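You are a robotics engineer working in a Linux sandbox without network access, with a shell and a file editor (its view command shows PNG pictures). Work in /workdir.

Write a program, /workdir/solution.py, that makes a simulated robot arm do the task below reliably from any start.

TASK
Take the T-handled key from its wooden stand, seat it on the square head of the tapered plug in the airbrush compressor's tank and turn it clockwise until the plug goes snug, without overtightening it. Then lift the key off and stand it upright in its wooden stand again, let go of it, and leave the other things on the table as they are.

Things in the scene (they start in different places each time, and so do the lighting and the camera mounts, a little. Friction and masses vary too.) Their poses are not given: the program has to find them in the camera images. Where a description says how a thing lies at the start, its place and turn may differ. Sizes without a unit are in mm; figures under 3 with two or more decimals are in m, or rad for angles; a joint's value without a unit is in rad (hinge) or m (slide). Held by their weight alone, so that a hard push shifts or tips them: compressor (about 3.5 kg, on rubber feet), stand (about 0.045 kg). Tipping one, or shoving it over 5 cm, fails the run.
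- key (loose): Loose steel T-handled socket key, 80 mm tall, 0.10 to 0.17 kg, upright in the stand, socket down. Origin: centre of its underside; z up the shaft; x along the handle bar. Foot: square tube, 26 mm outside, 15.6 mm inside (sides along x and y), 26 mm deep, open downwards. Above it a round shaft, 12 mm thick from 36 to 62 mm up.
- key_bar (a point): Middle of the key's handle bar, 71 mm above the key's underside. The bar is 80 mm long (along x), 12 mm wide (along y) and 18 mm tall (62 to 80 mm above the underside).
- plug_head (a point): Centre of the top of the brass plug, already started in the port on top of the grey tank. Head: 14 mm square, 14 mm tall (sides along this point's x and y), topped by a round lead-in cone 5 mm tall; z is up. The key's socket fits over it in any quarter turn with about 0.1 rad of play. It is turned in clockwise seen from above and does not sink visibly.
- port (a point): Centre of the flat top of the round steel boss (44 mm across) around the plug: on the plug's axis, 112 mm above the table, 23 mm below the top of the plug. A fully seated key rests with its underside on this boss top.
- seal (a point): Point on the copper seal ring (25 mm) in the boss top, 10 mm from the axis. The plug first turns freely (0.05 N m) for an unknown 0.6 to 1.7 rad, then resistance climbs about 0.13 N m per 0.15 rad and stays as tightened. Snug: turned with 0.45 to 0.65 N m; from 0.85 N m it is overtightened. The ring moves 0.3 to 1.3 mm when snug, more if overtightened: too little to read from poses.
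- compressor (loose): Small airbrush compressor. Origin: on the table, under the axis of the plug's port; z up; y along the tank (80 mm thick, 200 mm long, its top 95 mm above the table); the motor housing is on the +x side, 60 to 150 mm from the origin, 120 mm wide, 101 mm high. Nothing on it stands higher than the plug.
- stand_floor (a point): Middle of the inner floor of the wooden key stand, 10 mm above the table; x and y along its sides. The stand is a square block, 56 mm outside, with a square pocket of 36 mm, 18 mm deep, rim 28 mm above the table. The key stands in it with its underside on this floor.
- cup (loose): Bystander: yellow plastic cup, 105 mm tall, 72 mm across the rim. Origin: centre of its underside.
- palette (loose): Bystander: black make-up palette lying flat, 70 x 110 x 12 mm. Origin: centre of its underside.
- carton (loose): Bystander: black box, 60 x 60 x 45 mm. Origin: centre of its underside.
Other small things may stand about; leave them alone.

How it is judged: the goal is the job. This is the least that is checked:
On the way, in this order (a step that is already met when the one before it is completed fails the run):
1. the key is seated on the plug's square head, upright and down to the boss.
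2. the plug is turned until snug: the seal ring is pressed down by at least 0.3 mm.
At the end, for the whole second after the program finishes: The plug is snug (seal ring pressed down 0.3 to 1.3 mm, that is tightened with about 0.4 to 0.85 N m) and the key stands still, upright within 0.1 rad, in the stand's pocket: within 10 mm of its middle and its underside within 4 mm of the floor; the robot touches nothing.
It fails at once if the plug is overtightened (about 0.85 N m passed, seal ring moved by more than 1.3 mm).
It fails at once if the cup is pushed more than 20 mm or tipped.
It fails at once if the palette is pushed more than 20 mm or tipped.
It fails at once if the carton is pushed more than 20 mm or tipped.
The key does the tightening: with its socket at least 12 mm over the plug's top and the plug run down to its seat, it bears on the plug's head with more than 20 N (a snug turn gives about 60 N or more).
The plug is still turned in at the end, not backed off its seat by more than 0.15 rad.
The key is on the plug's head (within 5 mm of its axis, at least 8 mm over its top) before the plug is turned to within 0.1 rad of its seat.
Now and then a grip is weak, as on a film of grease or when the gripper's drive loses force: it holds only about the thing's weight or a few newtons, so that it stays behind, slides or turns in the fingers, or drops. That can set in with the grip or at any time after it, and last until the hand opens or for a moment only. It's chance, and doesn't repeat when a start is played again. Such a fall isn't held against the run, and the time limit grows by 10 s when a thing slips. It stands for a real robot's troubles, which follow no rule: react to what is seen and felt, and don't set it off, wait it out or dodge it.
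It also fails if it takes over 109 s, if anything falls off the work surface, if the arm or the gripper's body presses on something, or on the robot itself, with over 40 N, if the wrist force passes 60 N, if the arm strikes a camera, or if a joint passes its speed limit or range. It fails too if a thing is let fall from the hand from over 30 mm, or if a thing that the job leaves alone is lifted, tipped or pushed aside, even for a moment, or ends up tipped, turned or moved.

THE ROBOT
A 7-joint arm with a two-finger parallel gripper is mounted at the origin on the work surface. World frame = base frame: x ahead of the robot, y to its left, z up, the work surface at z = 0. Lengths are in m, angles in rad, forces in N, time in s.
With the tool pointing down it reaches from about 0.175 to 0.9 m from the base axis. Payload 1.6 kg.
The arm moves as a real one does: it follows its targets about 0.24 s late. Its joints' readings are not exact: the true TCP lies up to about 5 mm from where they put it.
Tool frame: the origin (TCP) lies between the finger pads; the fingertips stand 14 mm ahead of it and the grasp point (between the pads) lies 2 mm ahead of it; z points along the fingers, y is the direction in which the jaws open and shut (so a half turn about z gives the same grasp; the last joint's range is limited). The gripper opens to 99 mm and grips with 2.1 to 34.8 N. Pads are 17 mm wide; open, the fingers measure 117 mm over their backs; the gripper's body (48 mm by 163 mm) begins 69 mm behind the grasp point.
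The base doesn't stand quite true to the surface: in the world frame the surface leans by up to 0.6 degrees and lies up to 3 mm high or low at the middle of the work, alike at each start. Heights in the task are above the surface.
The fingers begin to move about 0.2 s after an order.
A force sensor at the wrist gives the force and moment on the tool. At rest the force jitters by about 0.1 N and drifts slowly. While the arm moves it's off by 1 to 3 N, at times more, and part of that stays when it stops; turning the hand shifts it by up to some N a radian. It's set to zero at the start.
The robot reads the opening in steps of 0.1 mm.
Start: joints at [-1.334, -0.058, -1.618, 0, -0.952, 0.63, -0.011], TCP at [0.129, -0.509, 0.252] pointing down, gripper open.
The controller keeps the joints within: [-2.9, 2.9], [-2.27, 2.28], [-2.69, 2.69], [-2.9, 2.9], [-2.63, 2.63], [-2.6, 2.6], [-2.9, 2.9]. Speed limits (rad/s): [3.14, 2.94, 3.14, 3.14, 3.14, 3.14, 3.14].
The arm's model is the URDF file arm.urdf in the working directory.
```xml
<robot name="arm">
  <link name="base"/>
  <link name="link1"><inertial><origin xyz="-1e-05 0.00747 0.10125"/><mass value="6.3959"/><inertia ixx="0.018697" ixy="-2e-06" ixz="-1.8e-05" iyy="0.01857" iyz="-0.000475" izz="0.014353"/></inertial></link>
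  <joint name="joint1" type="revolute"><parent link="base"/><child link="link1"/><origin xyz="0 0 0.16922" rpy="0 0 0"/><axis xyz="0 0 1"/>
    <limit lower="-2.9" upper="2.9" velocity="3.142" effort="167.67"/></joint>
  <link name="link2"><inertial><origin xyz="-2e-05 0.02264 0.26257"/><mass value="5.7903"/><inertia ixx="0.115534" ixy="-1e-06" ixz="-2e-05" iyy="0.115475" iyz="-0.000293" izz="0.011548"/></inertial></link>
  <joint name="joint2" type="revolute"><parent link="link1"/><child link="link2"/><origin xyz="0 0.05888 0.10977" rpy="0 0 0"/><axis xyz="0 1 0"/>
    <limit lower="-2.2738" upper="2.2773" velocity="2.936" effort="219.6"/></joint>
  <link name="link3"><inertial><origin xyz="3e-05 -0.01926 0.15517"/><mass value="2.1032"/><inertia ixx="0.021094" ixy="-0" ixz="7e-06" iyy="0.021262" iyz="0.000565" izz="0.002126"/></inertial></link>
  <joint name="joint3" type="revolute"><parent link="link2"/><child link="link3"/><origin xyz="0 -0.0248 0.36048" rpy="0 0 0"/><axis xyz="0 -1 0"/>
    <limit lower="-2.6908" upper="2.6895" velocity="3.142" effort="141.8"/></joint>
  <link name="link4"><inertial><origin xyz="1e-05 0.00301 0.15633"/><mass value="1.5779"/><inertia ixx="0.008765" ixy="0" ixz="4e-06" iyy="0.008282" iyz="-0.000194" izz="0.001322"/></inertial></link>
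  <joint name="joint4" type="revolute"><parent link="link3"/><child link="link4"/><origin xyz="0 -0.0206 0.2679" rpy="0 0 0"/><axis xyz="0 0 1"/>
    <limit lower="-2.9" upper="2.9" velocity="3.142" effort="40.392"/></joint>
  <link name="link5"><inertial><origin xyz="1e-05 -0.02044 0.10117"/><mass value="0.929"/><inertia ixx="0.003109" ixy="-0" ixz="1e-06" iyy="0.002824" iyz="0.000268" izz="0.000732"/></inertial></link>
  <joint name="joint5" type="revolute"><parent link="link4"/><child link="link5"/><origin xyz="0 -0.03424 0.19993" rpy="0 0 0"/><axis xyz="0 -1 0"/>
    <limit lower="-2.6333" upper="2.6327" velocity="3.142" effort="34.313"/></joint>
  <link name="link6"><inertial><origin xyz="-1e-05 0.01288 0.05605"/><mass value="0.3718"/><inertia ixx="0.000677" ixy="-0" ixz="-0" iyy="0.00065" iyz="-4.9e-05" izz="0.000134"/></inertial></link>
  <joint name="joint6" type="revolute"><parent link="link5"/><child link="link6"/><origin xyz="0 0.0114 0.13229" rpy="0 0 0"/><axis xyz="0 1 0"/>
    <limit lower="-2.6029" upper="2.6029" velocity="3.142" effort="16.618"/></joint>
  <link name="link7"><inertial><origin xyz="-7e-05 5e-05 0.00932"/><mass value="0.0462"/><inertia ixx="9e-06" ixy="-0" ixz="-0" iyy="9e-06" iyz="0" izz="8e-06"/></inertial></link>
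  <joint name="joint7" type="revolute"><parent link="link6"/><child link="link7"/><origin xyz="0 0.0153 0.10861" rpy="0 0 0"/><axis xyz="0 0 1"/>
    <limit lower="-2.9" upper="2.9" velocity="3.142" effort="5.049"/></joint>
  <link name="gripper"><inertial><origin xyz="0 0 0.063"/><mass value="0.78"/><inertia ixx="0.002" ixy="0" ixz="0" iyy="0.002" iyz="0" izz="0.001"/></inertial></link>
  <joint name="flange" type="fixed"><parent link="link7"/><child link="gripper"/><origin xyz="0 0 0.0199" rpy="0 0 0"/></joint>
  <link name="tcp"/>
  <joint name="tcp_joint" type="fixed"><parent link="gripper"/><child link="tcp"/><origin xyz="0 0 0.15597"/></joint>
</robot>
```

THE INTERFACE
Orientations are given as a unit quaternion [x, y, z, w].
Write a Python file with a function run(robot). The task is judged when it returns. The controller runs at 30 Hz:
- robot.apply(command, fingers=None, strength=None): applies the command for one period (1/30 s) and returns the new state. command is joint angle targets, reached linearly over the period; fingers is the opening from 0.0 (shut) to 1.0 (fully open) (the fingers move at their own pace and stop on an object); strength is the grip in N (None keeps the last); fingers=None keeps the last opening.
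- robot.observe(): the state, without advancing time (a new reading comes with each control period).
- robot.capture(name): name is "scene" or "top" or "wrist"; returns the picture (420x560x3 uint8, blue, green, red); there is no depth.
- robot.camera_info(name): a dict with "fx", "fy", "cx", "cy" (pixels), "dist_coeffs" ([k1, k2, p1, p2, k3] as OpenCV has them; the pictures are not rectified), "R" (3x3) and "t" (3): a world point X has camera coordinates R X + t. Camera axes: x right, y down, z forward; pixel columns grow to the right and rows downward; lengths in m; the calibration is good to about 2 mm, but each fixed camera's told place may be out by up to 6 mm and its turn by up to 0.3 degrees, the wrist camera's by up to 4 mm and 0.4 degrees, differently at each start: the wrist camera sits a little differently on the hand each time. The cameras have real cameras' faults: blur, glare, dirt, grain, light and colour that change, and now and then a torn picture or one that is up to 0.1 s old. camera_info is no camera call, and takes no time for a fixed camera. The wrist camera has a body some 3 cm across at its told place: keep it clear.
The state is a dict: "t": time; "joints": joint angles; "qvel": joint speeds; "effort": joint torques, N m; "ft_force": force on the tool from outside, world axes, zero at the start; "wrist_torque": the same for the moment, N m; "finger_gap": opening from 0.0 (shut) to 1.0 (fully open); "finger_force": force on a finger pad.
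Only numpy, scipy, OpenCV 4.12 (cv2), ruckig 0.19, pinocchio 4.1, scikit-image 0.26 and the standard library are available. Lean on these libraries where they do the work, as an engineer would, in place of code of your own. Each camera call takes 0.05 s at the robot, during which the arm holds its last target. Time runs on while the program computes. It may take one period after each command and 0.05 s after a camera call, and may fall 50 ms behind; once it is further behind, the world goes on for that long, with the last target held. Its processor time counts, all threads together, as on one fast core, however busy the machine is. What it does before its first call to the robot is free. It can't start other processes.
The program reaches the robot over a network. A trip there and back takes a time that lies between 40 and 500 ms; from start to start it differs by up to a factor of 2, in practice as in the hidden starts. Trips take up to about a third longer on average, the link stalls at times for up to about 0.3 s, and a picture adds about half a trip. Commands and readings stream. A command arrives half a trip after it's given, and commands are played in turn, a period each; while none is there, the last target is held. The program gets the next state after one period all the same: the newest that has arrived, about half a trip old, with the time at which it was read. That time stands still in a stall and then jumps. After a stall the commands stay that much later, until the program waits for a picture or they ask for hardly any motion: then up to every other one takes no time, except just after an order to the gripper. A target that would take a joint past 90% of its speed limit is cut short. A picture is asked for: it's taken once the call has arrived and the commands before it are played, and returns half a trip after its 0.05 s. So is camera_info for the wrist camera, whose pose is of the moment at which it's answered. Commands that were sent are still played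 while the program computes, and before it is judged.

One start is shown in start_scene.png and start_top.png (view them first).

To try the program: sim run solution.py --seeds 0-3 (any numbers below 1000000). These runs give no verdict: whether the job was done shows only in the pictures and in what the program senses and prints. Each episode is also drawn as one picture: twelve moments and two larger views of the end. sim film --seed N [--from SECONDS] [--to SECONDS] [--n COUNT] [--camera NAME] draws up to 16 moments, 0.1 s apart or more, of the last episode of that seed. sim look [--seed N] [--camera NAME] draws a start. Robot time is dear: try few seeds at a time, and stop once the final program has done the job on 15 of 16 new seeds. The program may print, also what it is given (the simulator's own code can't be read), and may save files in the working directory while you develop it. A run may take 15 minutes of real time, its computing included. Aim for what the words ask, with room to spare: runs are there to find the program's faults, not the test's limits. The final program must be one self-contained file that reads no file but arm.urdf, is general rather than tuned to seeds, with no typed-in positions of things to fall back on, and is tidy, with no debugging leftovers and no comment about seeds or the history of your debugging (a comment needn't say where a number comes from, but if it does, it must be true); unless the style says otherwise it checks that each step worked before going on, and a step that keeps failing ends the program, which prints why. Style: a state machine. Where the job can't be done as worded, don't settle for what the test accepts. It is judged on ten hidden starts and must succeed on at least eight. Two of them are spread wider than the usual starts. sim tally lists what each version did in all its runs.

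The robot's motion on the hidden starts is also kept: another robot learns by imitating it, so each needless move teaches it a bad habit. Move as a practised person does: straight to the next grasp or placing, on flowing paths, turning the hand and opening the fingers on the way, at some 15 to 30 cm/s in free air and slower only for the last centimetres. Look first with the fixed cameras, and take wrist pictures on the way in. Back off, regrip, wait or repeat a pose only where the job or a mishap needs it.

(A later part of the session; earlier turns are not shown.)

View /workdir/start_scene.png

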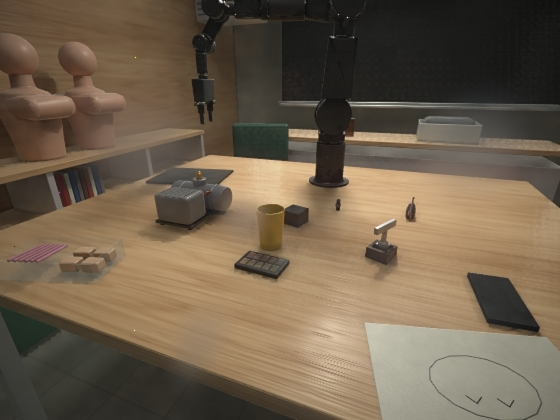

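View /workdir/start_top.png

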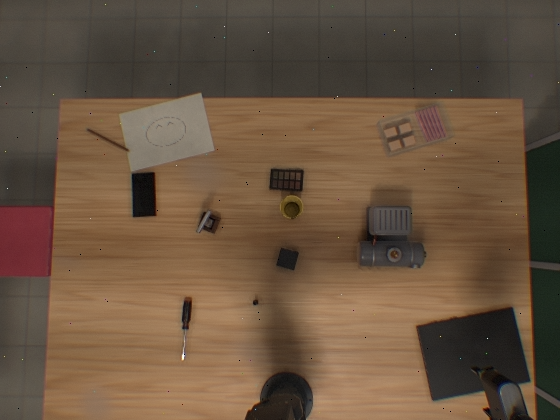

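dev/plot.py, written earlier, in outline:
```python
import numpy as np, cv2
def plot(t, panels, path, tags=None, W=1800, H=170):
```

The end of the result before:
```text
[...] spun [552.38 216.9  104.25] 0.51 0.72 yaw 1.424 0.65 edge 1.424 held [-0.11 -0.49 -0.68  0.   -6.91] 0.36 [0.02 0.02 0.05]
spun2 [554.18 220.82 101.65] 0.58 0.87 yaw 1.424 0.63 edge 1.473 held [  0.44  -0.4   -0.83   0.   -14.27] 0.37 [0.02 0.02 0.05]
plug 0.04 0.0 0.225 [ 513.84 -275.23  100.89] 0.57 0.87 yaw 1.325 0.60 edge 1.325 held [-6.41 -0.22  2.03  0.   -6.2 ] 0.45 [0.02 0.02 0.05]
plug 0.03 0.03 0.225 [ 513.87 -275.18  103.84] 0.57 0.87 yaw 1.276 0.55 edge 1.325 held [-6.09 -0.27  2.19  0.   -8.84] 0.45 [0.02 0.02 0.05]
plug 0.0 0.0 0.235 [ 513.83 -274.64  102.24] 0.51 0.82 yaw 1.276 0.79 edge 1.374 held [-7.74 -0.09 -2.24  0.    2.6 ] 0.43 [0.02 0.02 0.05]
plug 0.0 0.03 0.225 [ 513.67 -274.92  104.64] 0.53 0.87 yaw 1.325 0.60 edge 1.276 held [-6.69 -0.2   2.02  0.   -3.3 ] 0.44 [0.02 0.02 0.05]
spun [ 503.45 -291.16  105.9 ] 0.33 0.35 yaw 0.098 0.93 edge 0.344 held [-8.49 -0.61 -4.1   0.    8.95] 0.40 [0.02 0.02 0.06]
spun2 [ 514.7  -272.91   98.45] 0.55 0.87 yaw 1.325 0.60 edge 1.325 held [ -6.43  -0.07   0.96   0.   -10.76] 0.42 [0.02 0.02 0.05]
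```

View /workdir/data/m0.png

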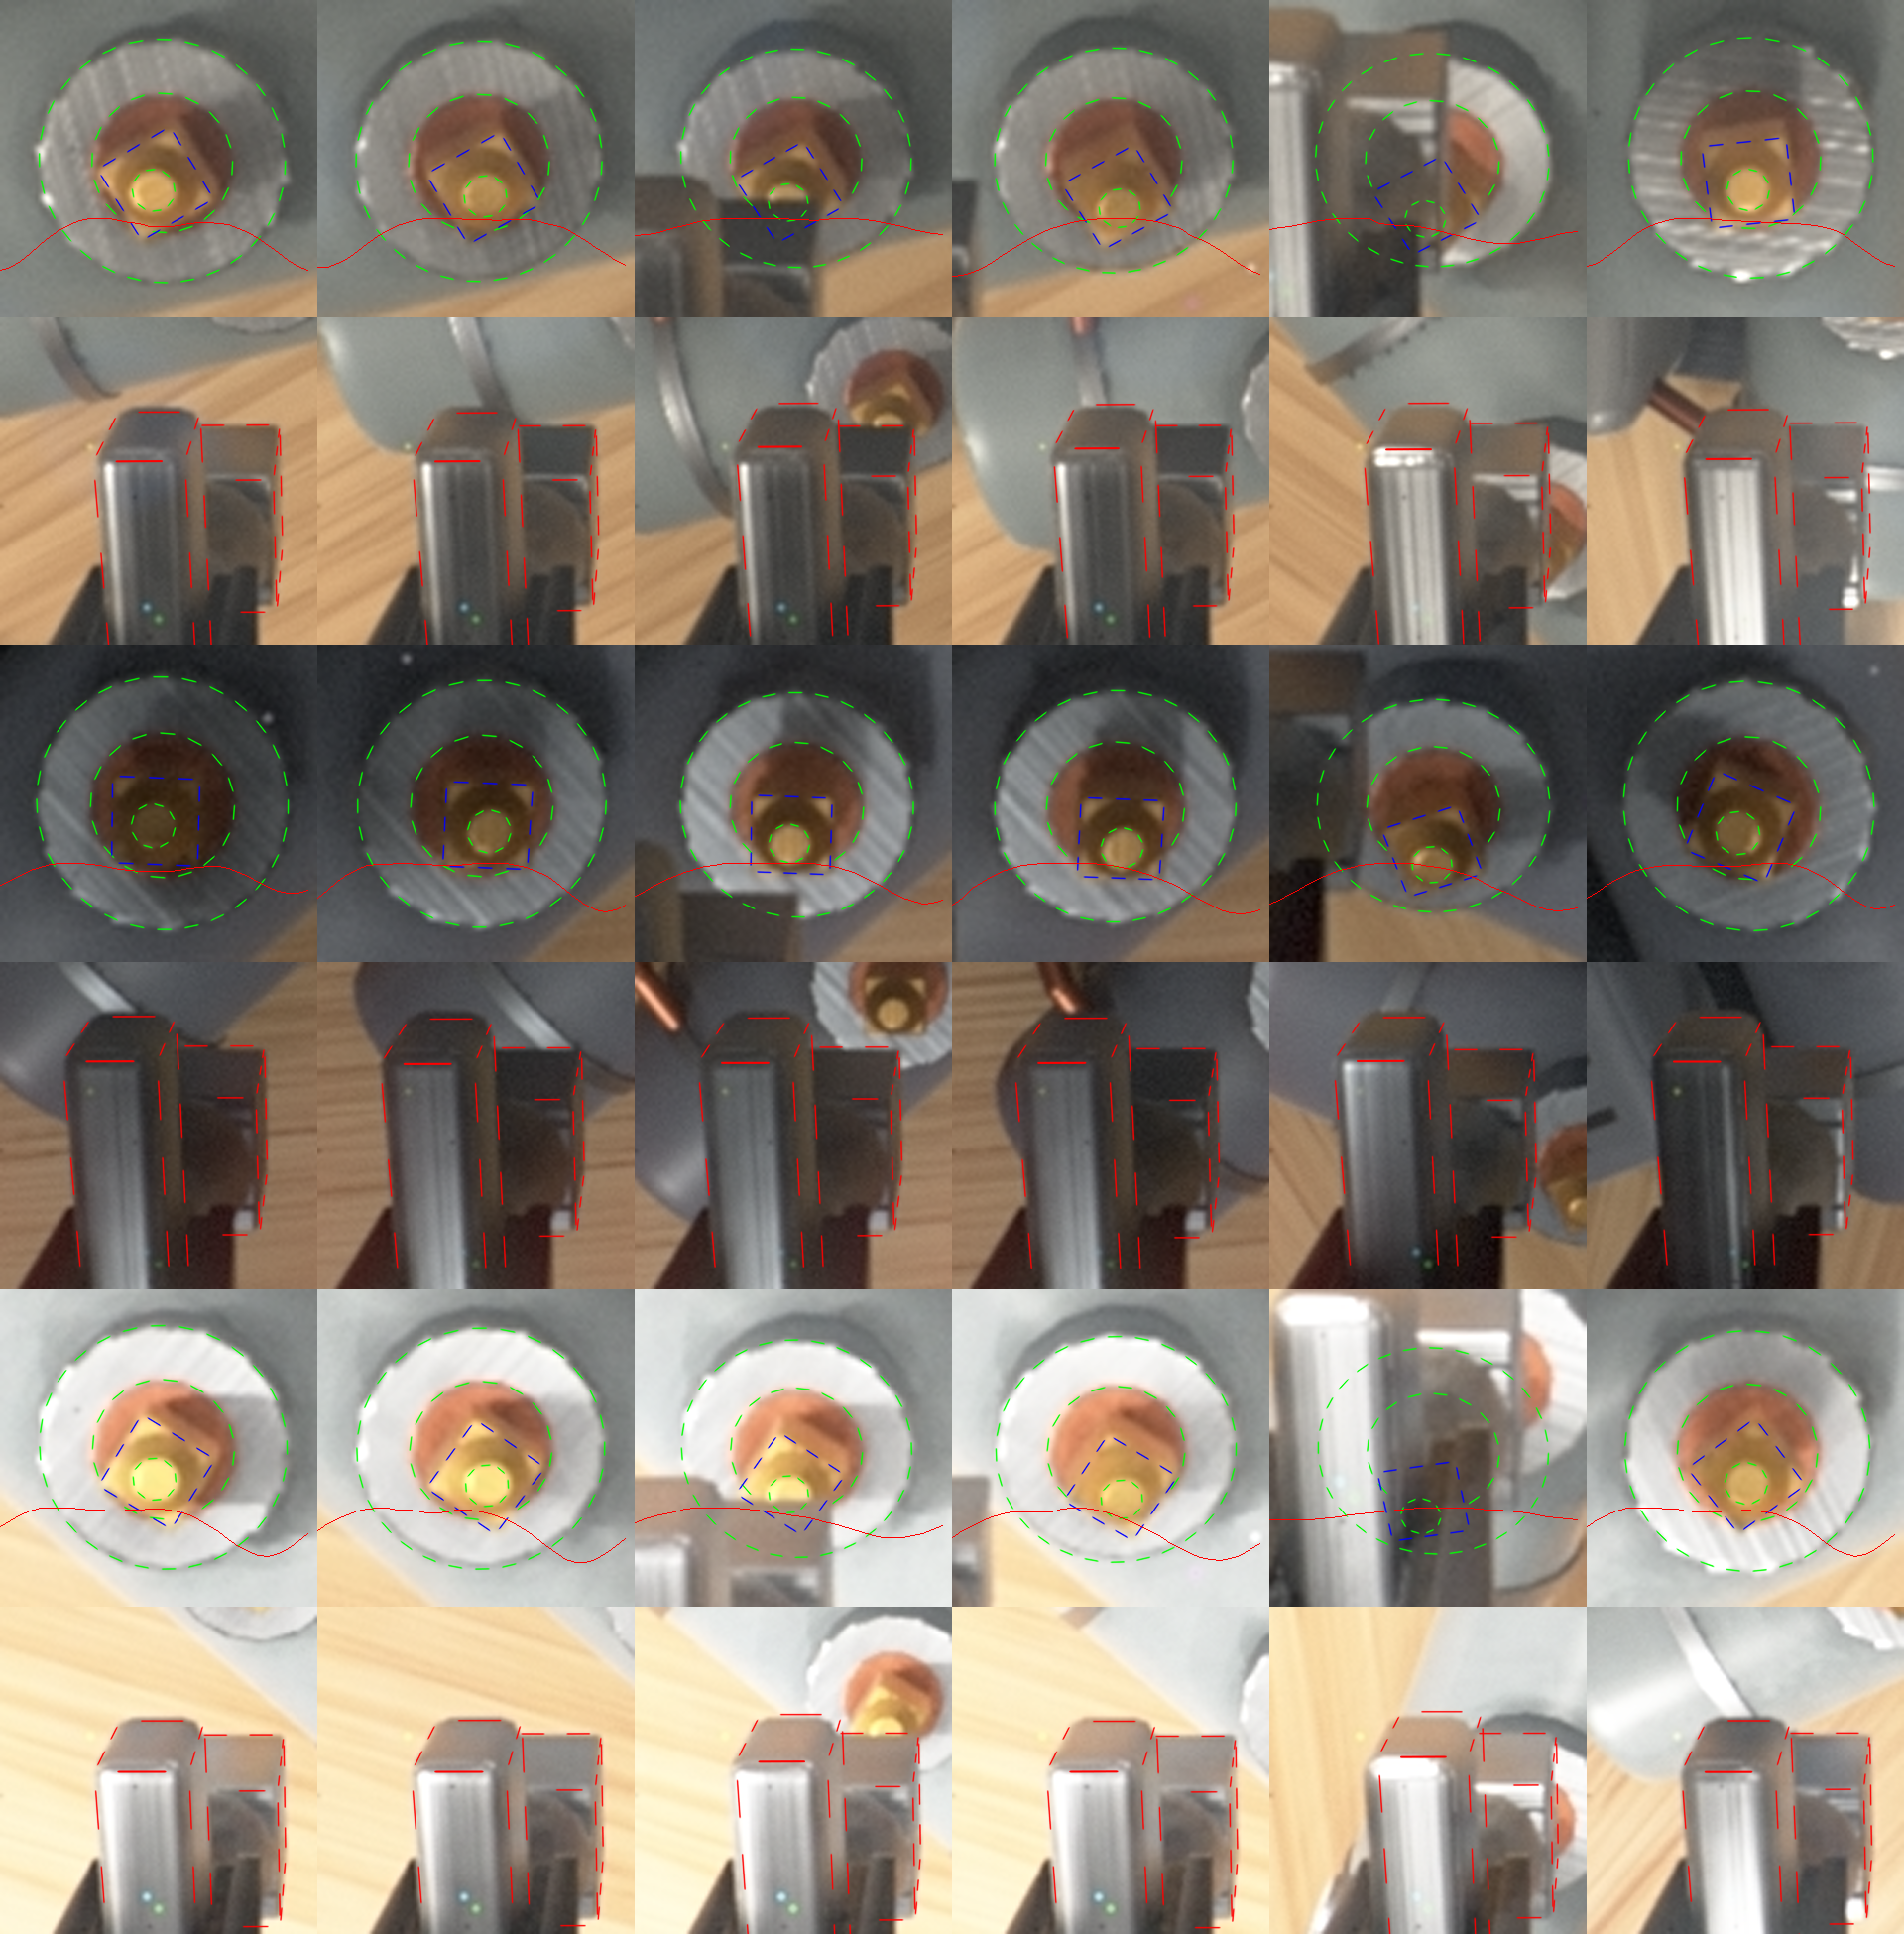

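```bash
cd /workdir; cat > dev/d2_main.py <<'E'
import pickle, time
def run(robot):
    arm = Arm(robot); pics = []; R = {}
    def snap(name):
        arm.hold(0.6); im = robot.capture('wrist'); s = robot.observe()
        pics.append(dict(name=name, im=im, T=arm.fk(s['joints']), gap=s['finger_gap'])); return pics[-1]
    top = View(robot.capture('top'), robot.camera_info('top')); f = contrast(top.image)
    I = robot.camera_info('wrist'); T0 = arm.fk(robot.observe()['joints']); M0 = np.linalg.inv(T0) @ frame(-I['R'].T @ I['t'], I['R'].T)
    c = find_compressor(top, f); k = find_key(top, f, c)[0]
    _, kx, ky, kyaw = k; _, cx, cy, cyaw = c
    arm.tag='go'
    arm.move(([kx, ky, 0.2, kyaw, 0], 0.3, 0), ([kx, ky, 0.13, kyaw, 0], 0.2, 0.7), fingers=0.45)
    x = snap('key'); M,o,s=fit_mount(x['im'],I,M0,x['gap']*0.099); print('mount', o)
    v=View(x['im'],I,x['T']@M); E=Edges(v); base=frame([kx,ky,0.005],rot_z(kyaw))
    so,ss=fit(E,stand_model(local(base,v.eye),[BAR]),base,grid(span(.024,.002),span(.024,.002),[0],span(.3,.075)),[.001,.001,.002,.03],prior=np.array([1,1,.005,10]))
    sb=base@frame(so[:3],rot_z(so[3])); km=key_model(local(sb,v.eye),[np.array([.028,.028,-.01,.016])])
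    ko,ks=fit(E,km,sb,grid(span(.006,.001),span(.006,.001),[0],span(.3,.03)),[.0007,.0007,.001,.015],blur=1.5,prior=np.array([1,1,.004,10]))
    kb=sb@frame(ko[:3],rot_z(ko[3])); kyaw+=so[3]+ko[3]; kx,ky,kz=kb[:3,3]; print('stand',sb[:3,3],'key',kb[:3,3]); gz=sb[2,3]+0.071
    arm.move(([kx, ky, gz+0.02, kyaw, 0], 0.1, 0),([kx, ky, gz, kyaw, 0], 0.05, 0.2)); arm.hold(0.3)
    arm.tag='close'; arm.hold(1.0, 0.0, 34.8)
    arm.tag='lift'
    yaw = np.arctan2(cy, cx) + 0.6; u = np.array([np.cos(yaw), np.sin(yaw)]); p = np.array([cx, cy]) - 0.03 * u
    arm.move(([kx, ky, 0.225, kyaw, 0], 0.25, 0), ([*p, 0.225, yaw, 0], 0.3, 0.3))
    x = snap('plug'); v=View(x['im'],I,x['T']@M); E=Edges(v)
    port,s,warm,model=find_boss(E,np.array([cx,cy,sb[2,3]+0.102])); mf=head_misfit(E,port); ys=np.arange(32)*np.pi/64; py=ys[np.argmin([mf(y) for y in ys])]
    yaw += (py - yaw + np.pi/4) % (np.pi/2) - np.pi/4; print('port', port, 'yaw', yaw)
    arm.tag='align'; arm.move(([*port[:2], gz+0.102+0.03, yaw, 0], 0.1, 0)); snap('above'); 
    def zero(): 
        return np.mean([l['ft_force'] for l in arm.log[-8:]],0), np.mean([l['wrist_torque'] for l in arm.log[-8:]],0)
    F0, T0_ = zero(); arm.tag='down'; g = arm.goal.copy()
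    while arm.state['ft_force'][2]-F0[2] < 4 and g[2] > gz+0.09:
        g[2] -= 0.003*DT; arm.step(g)
    g[2] = arm.log[-1]['tcp'][2,3]; print('contact at', g[2], 'predicted', gz+0.102); arm.tag='touch'; arm.hold(1.0)
    if g[2] < gz+0.102+0.008:
        g[2] += 0.0015; arm.move((g,0.01,0)); arm.tag='wiggle'
        c0 = g.copy()
        for ax in (np.array([np.cos(yaw), np.sin(yaw)]), np.array([-np.sin(yaw), np.cos(yaw)])):
            for sg in (1,-1):
                while sg*(arm.state['ft_force']-F0)[:2]@ax < 4 and sg*(g-c0)[:2]@ax < 0.006:
                    g[:2] += sg*ax*0.0015*DT; arm.step(g)
            arm.move((c0,0.005,0)); g=c0.copy()
        arm.tag='turn'
        while arm.state['wrist_torque'][2]-T0_[2] < 0.5 and g[3] > yaw-2.9:
            m = arm.state['wrist_torque']-T0_; Fl = np.array([-m[1], m[0]])/0.22
            g[:2] += np.clip(Fl*0.0002,-0.003,0.003)*DT
            g[3] -= (0.4 if m[2] < 0.2 else 0.15)*DT; arm.step(g)
        arm.tag='snug'; arm.hold(0.8); snap('snug'); arm.tag='relax'
        while arm.state['wrist_torque'][2]-T0_[2] > 0.1: g[3] += 0.05*DT; arm.step(g)
        arm.hold(0.5)
    arm.tag='off'; g[2] += 0.05; arm.move((g,0.02,0)); snap('off')
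    arm.tag='back'
    arm.move(([kx, ky, 0.235, kyaw, 0], 0.25, 0), ([kx, ky, 0.11, kyaw, 0], 0.2, 0.2)); snap('back')
    arm.move(([kx, ky, gz+0.008, kyaw, 0], 0.04, 0)); arm.hold(0.8); F0,_=zero(); g=arm.goal.copy(); arm.tag='place'
    while arm.state['ft_force'][2]-F0[2] < 3 and g[2] > gz-0.01:
        g[2] -= 0.004*DT; arm.step(g)
    print('floor at', arm.log[-1]['tcp'][2,3], gz)
    arm.hold(1.0, 0.45); arm.move(([kx, ky, 0.13, kyaw, 0], 0.1, 0)); snap('end')
    pickle.dump(dict(log=arm.log, pics=pics, winfo=I, T0=T0, c=c, k=k), open('/workdir/data/d2_%03d_%03d.pkl' % (k[1]*1000, cx*1000), 'wb'))
E
(sed '/^if __name__/,$d' dev/coarse.py; cat dev/armlib.py dev/fine.py dev/d2_main.py) > dev/d2.py; sim run dev/d2.py --seeds 3-4; ls data/d2*
```

```text
seed 3: ran (61.12 s, 0.68 s of it while the program computed)
  peaks (forces smoothed over 0.04 s; joint_speed as a share of its limit): {'wrist_N': 9.9, 'joint_speed': 0.28}
  printed:
    mount [-0.000558    0.00052356 -0.0011102  -0.00126091]
    stand [ 0.4345203  -0.33242376  0.00361766] key [ 0.43220565 -0.33213083  0.00314433]
    port [0.56893478 0.13971522 0.09898025] yaw 0.1472621556370215
    contact at 0.17844417514811517 predicted 0.17661765552430445
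    floor at 0.07478493180960036 0.07461765552430445
seed 4: ran (67.02 s, 0.61 s of it while the program computed)
  peaks (forces smoothed over 0.04 s; joint_speed as a share of its limit): {'wrist_N': 11.43, 'joint_speed': 0.36}
  printed:
    mount [-0.0008224   0.00063177  0.00352845 -0.00468822]
    stand [0.54181161 0.30991479 0.00259974] key [0.5422447  0.31220831 0.00202574]
    port [ 0.47747724 -0.12033963  0.10040526] yaw 1.030835089459151
    contact at 0.1748788110513652 predicted 0.17559974023451105
    floor at 0.07373471574556015 0.07359974023451106
seed 3 drawn, picture: /workdir/pics/film_7_3.png
seed 4 drawn, picture: /workdir/pics/film_7_4.png
2 run
data/d2_435_575.pkl
data/d2_543_473.pkl
```

```bash
cd /workdir; python3 - <<'E'
import sys; sys.path.insert(0,'dev')
from plot import *; import pickle
for i,f in enumerate(['data/d2_435_575.pkl','data/d2_543_473.pkl']):
    L=pickle.load(open(f,'rb'))['log']; t0=[l['t'] for l in L if l['tag']=='down'][0]; t1=[l['t'] for l in L if l['tag']=='off'][-1]
    plotlog(L,f'data/m{i}.png',t0,t1)
E
```

View /workdir/data/m0.png

View /workdir/data/m1.png

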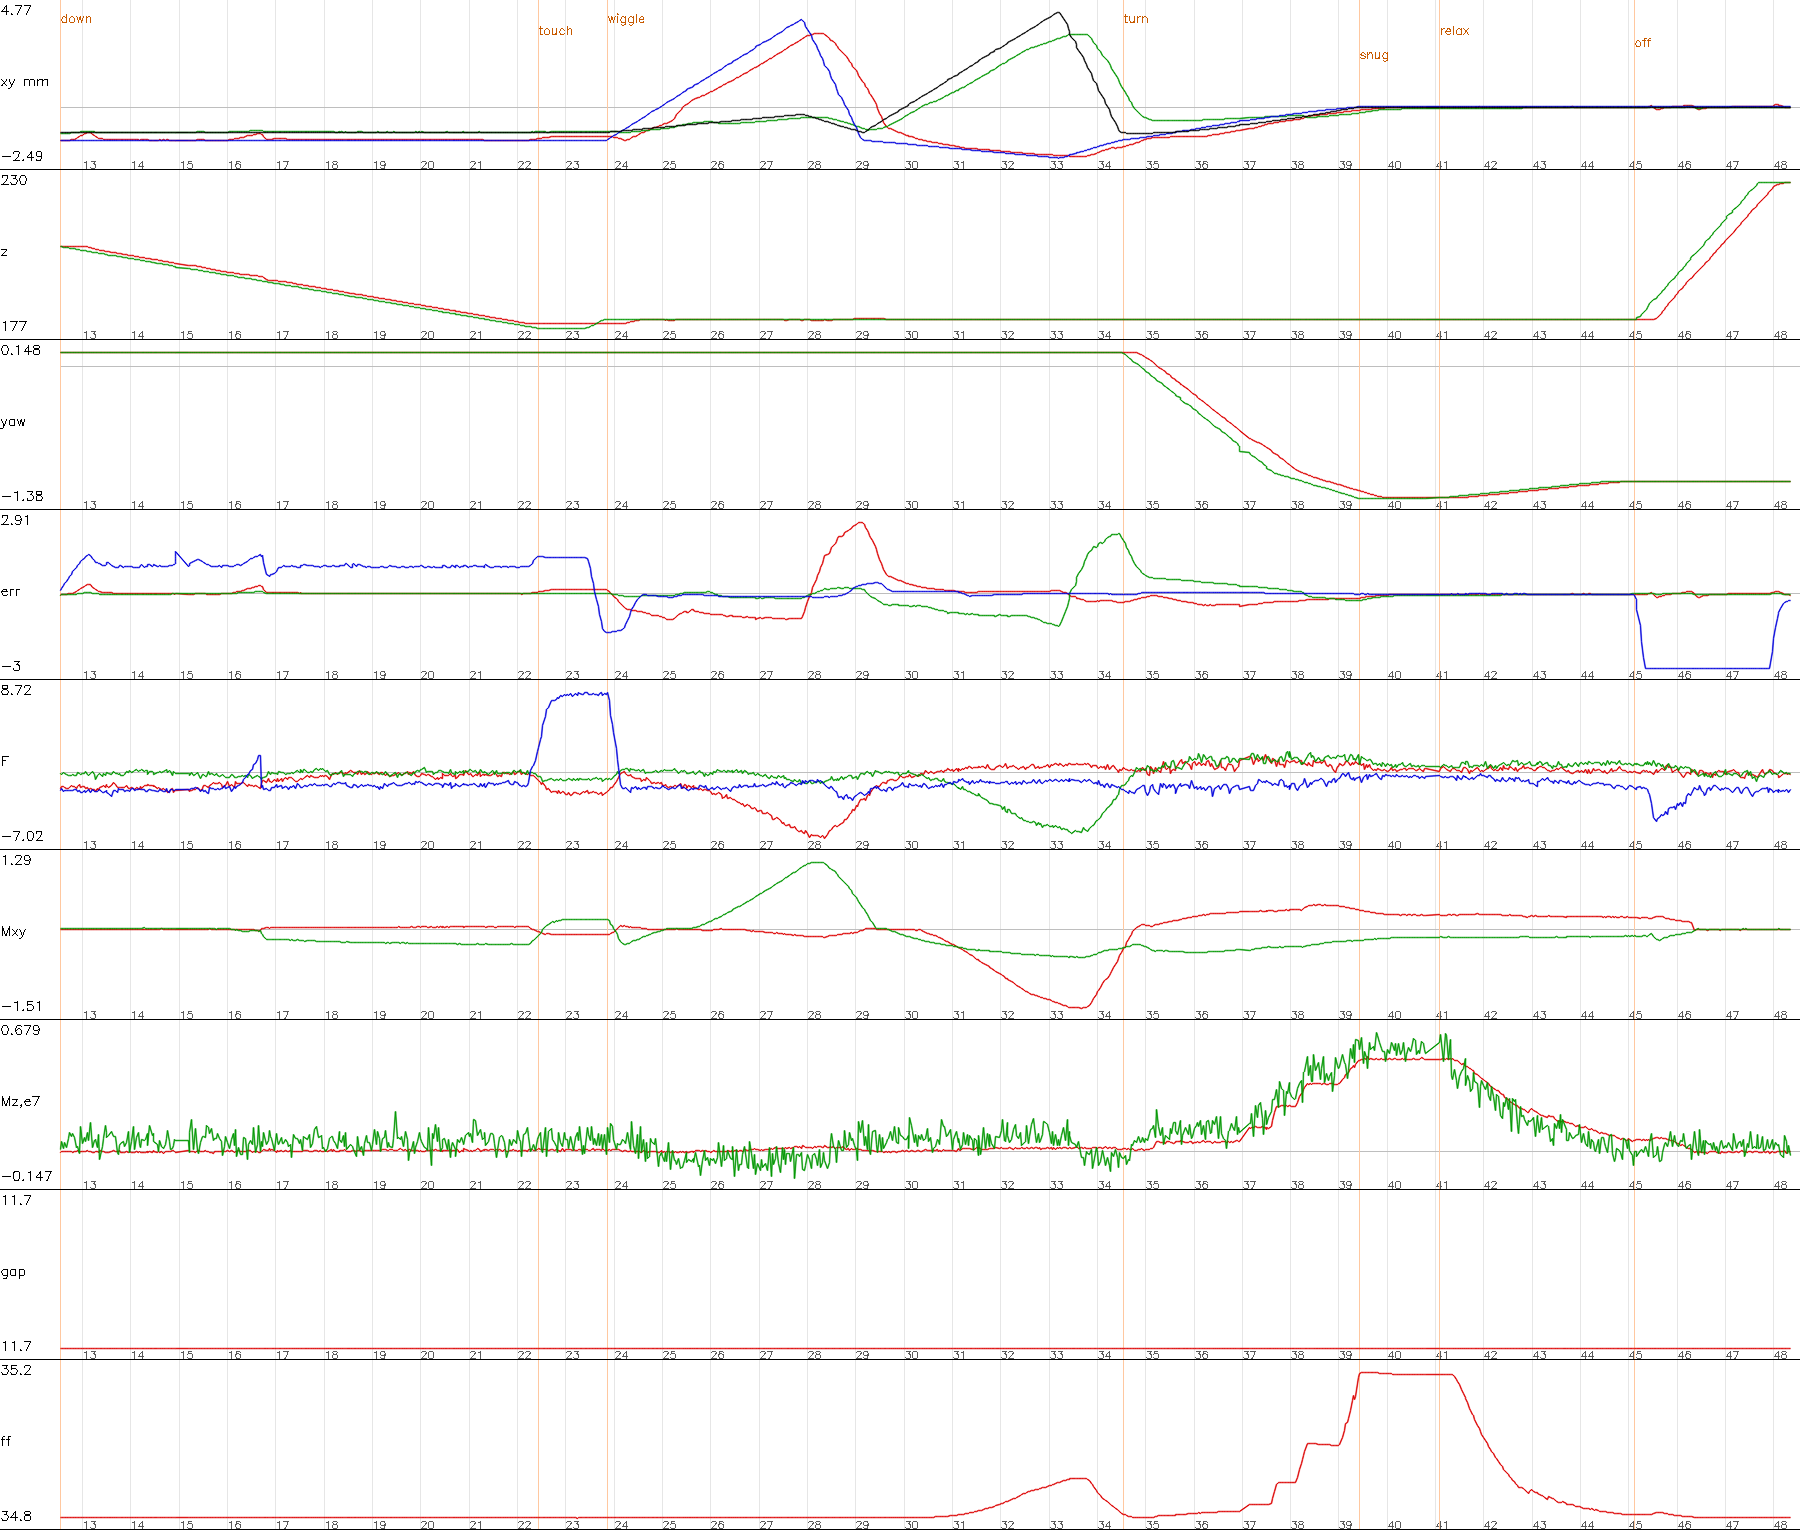

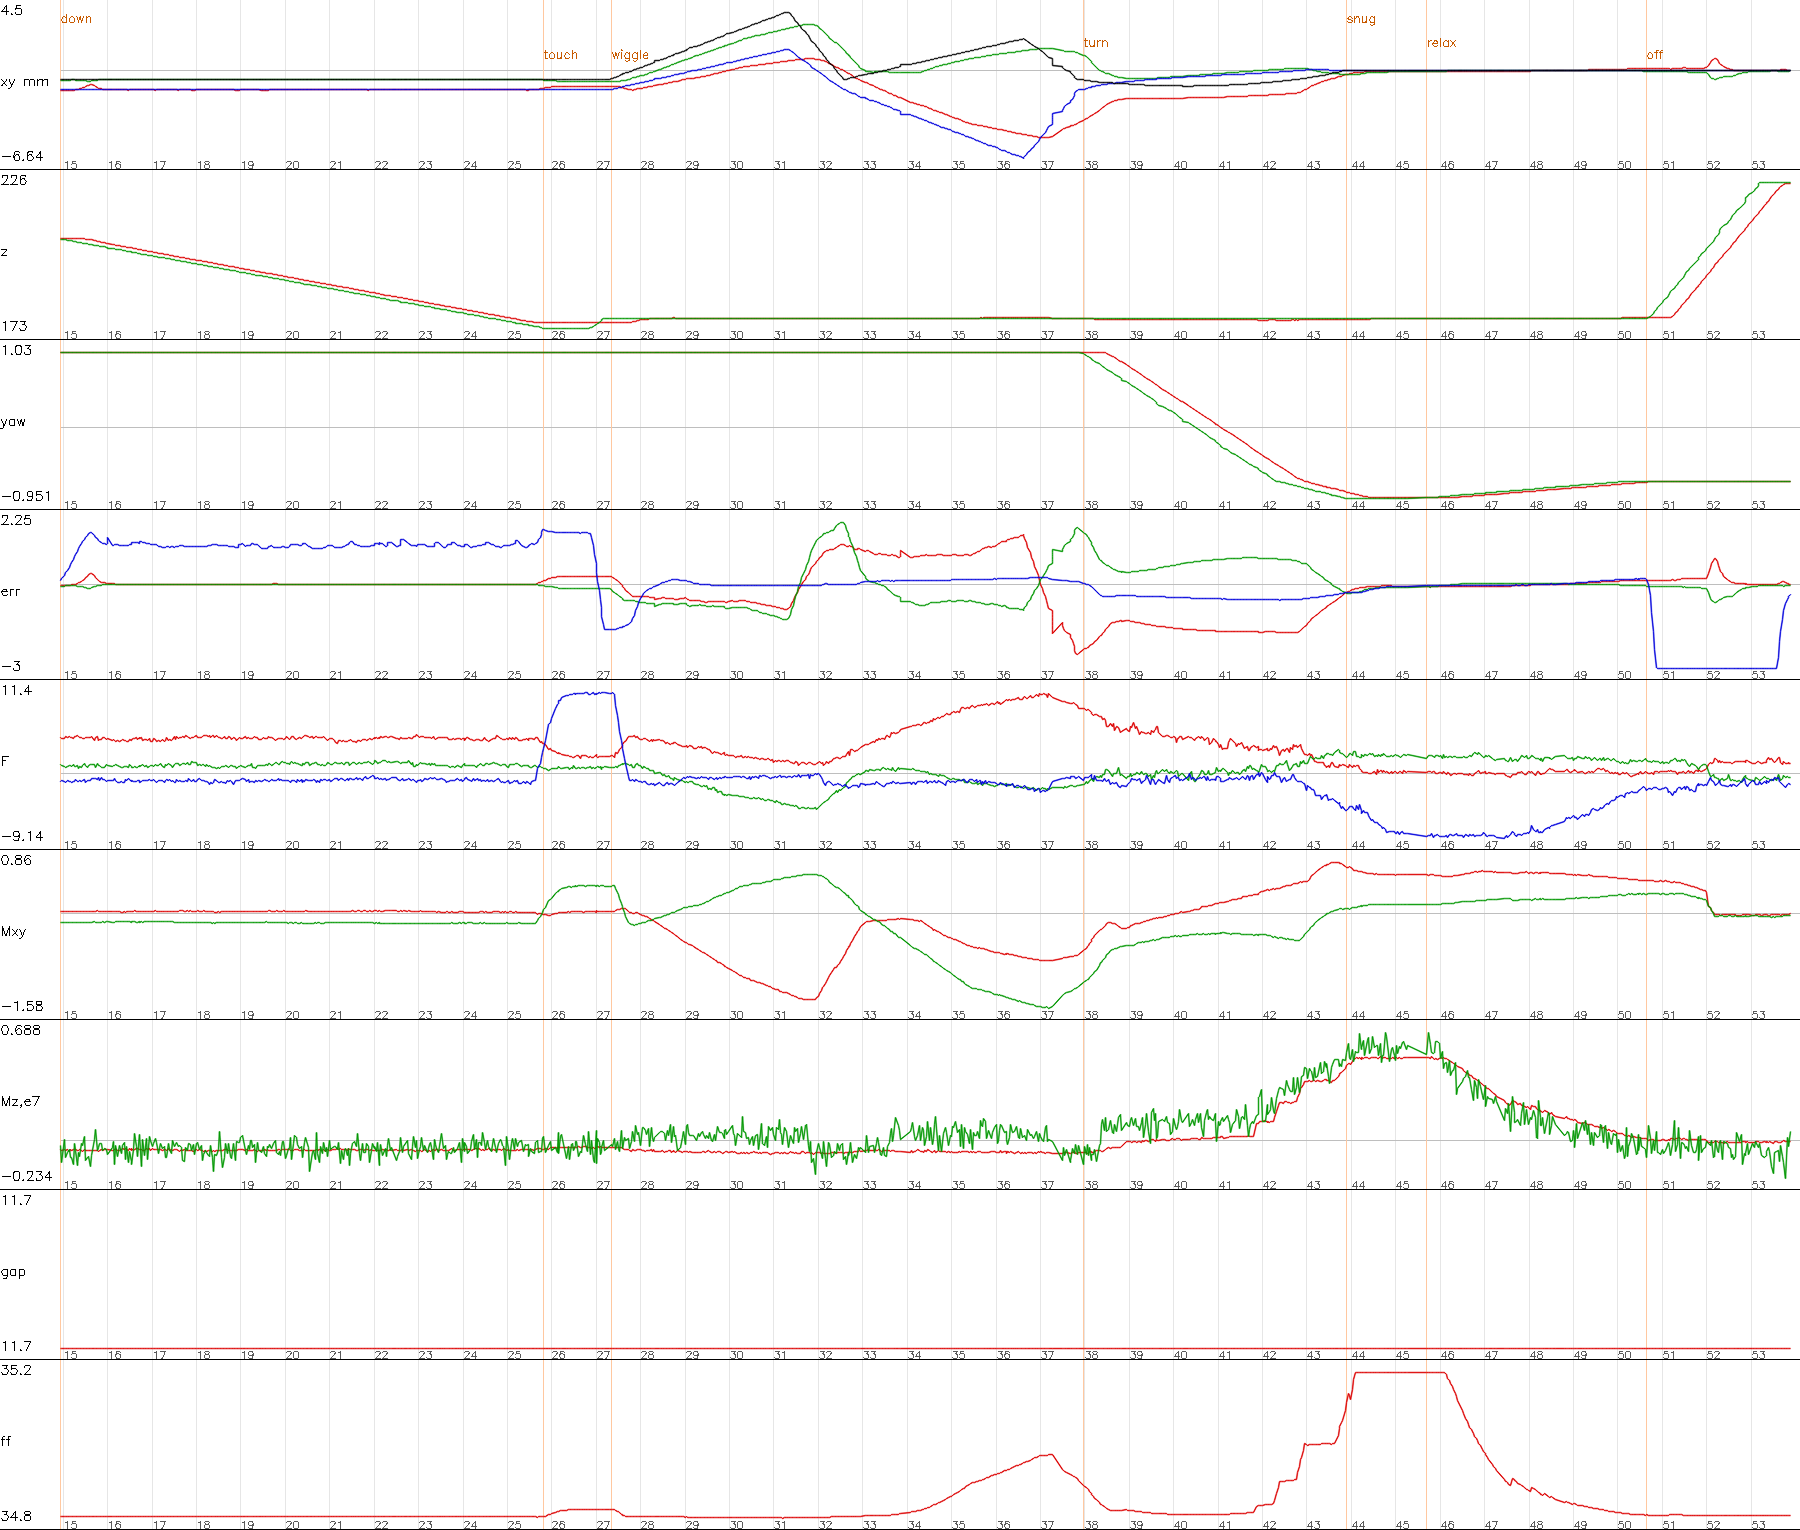

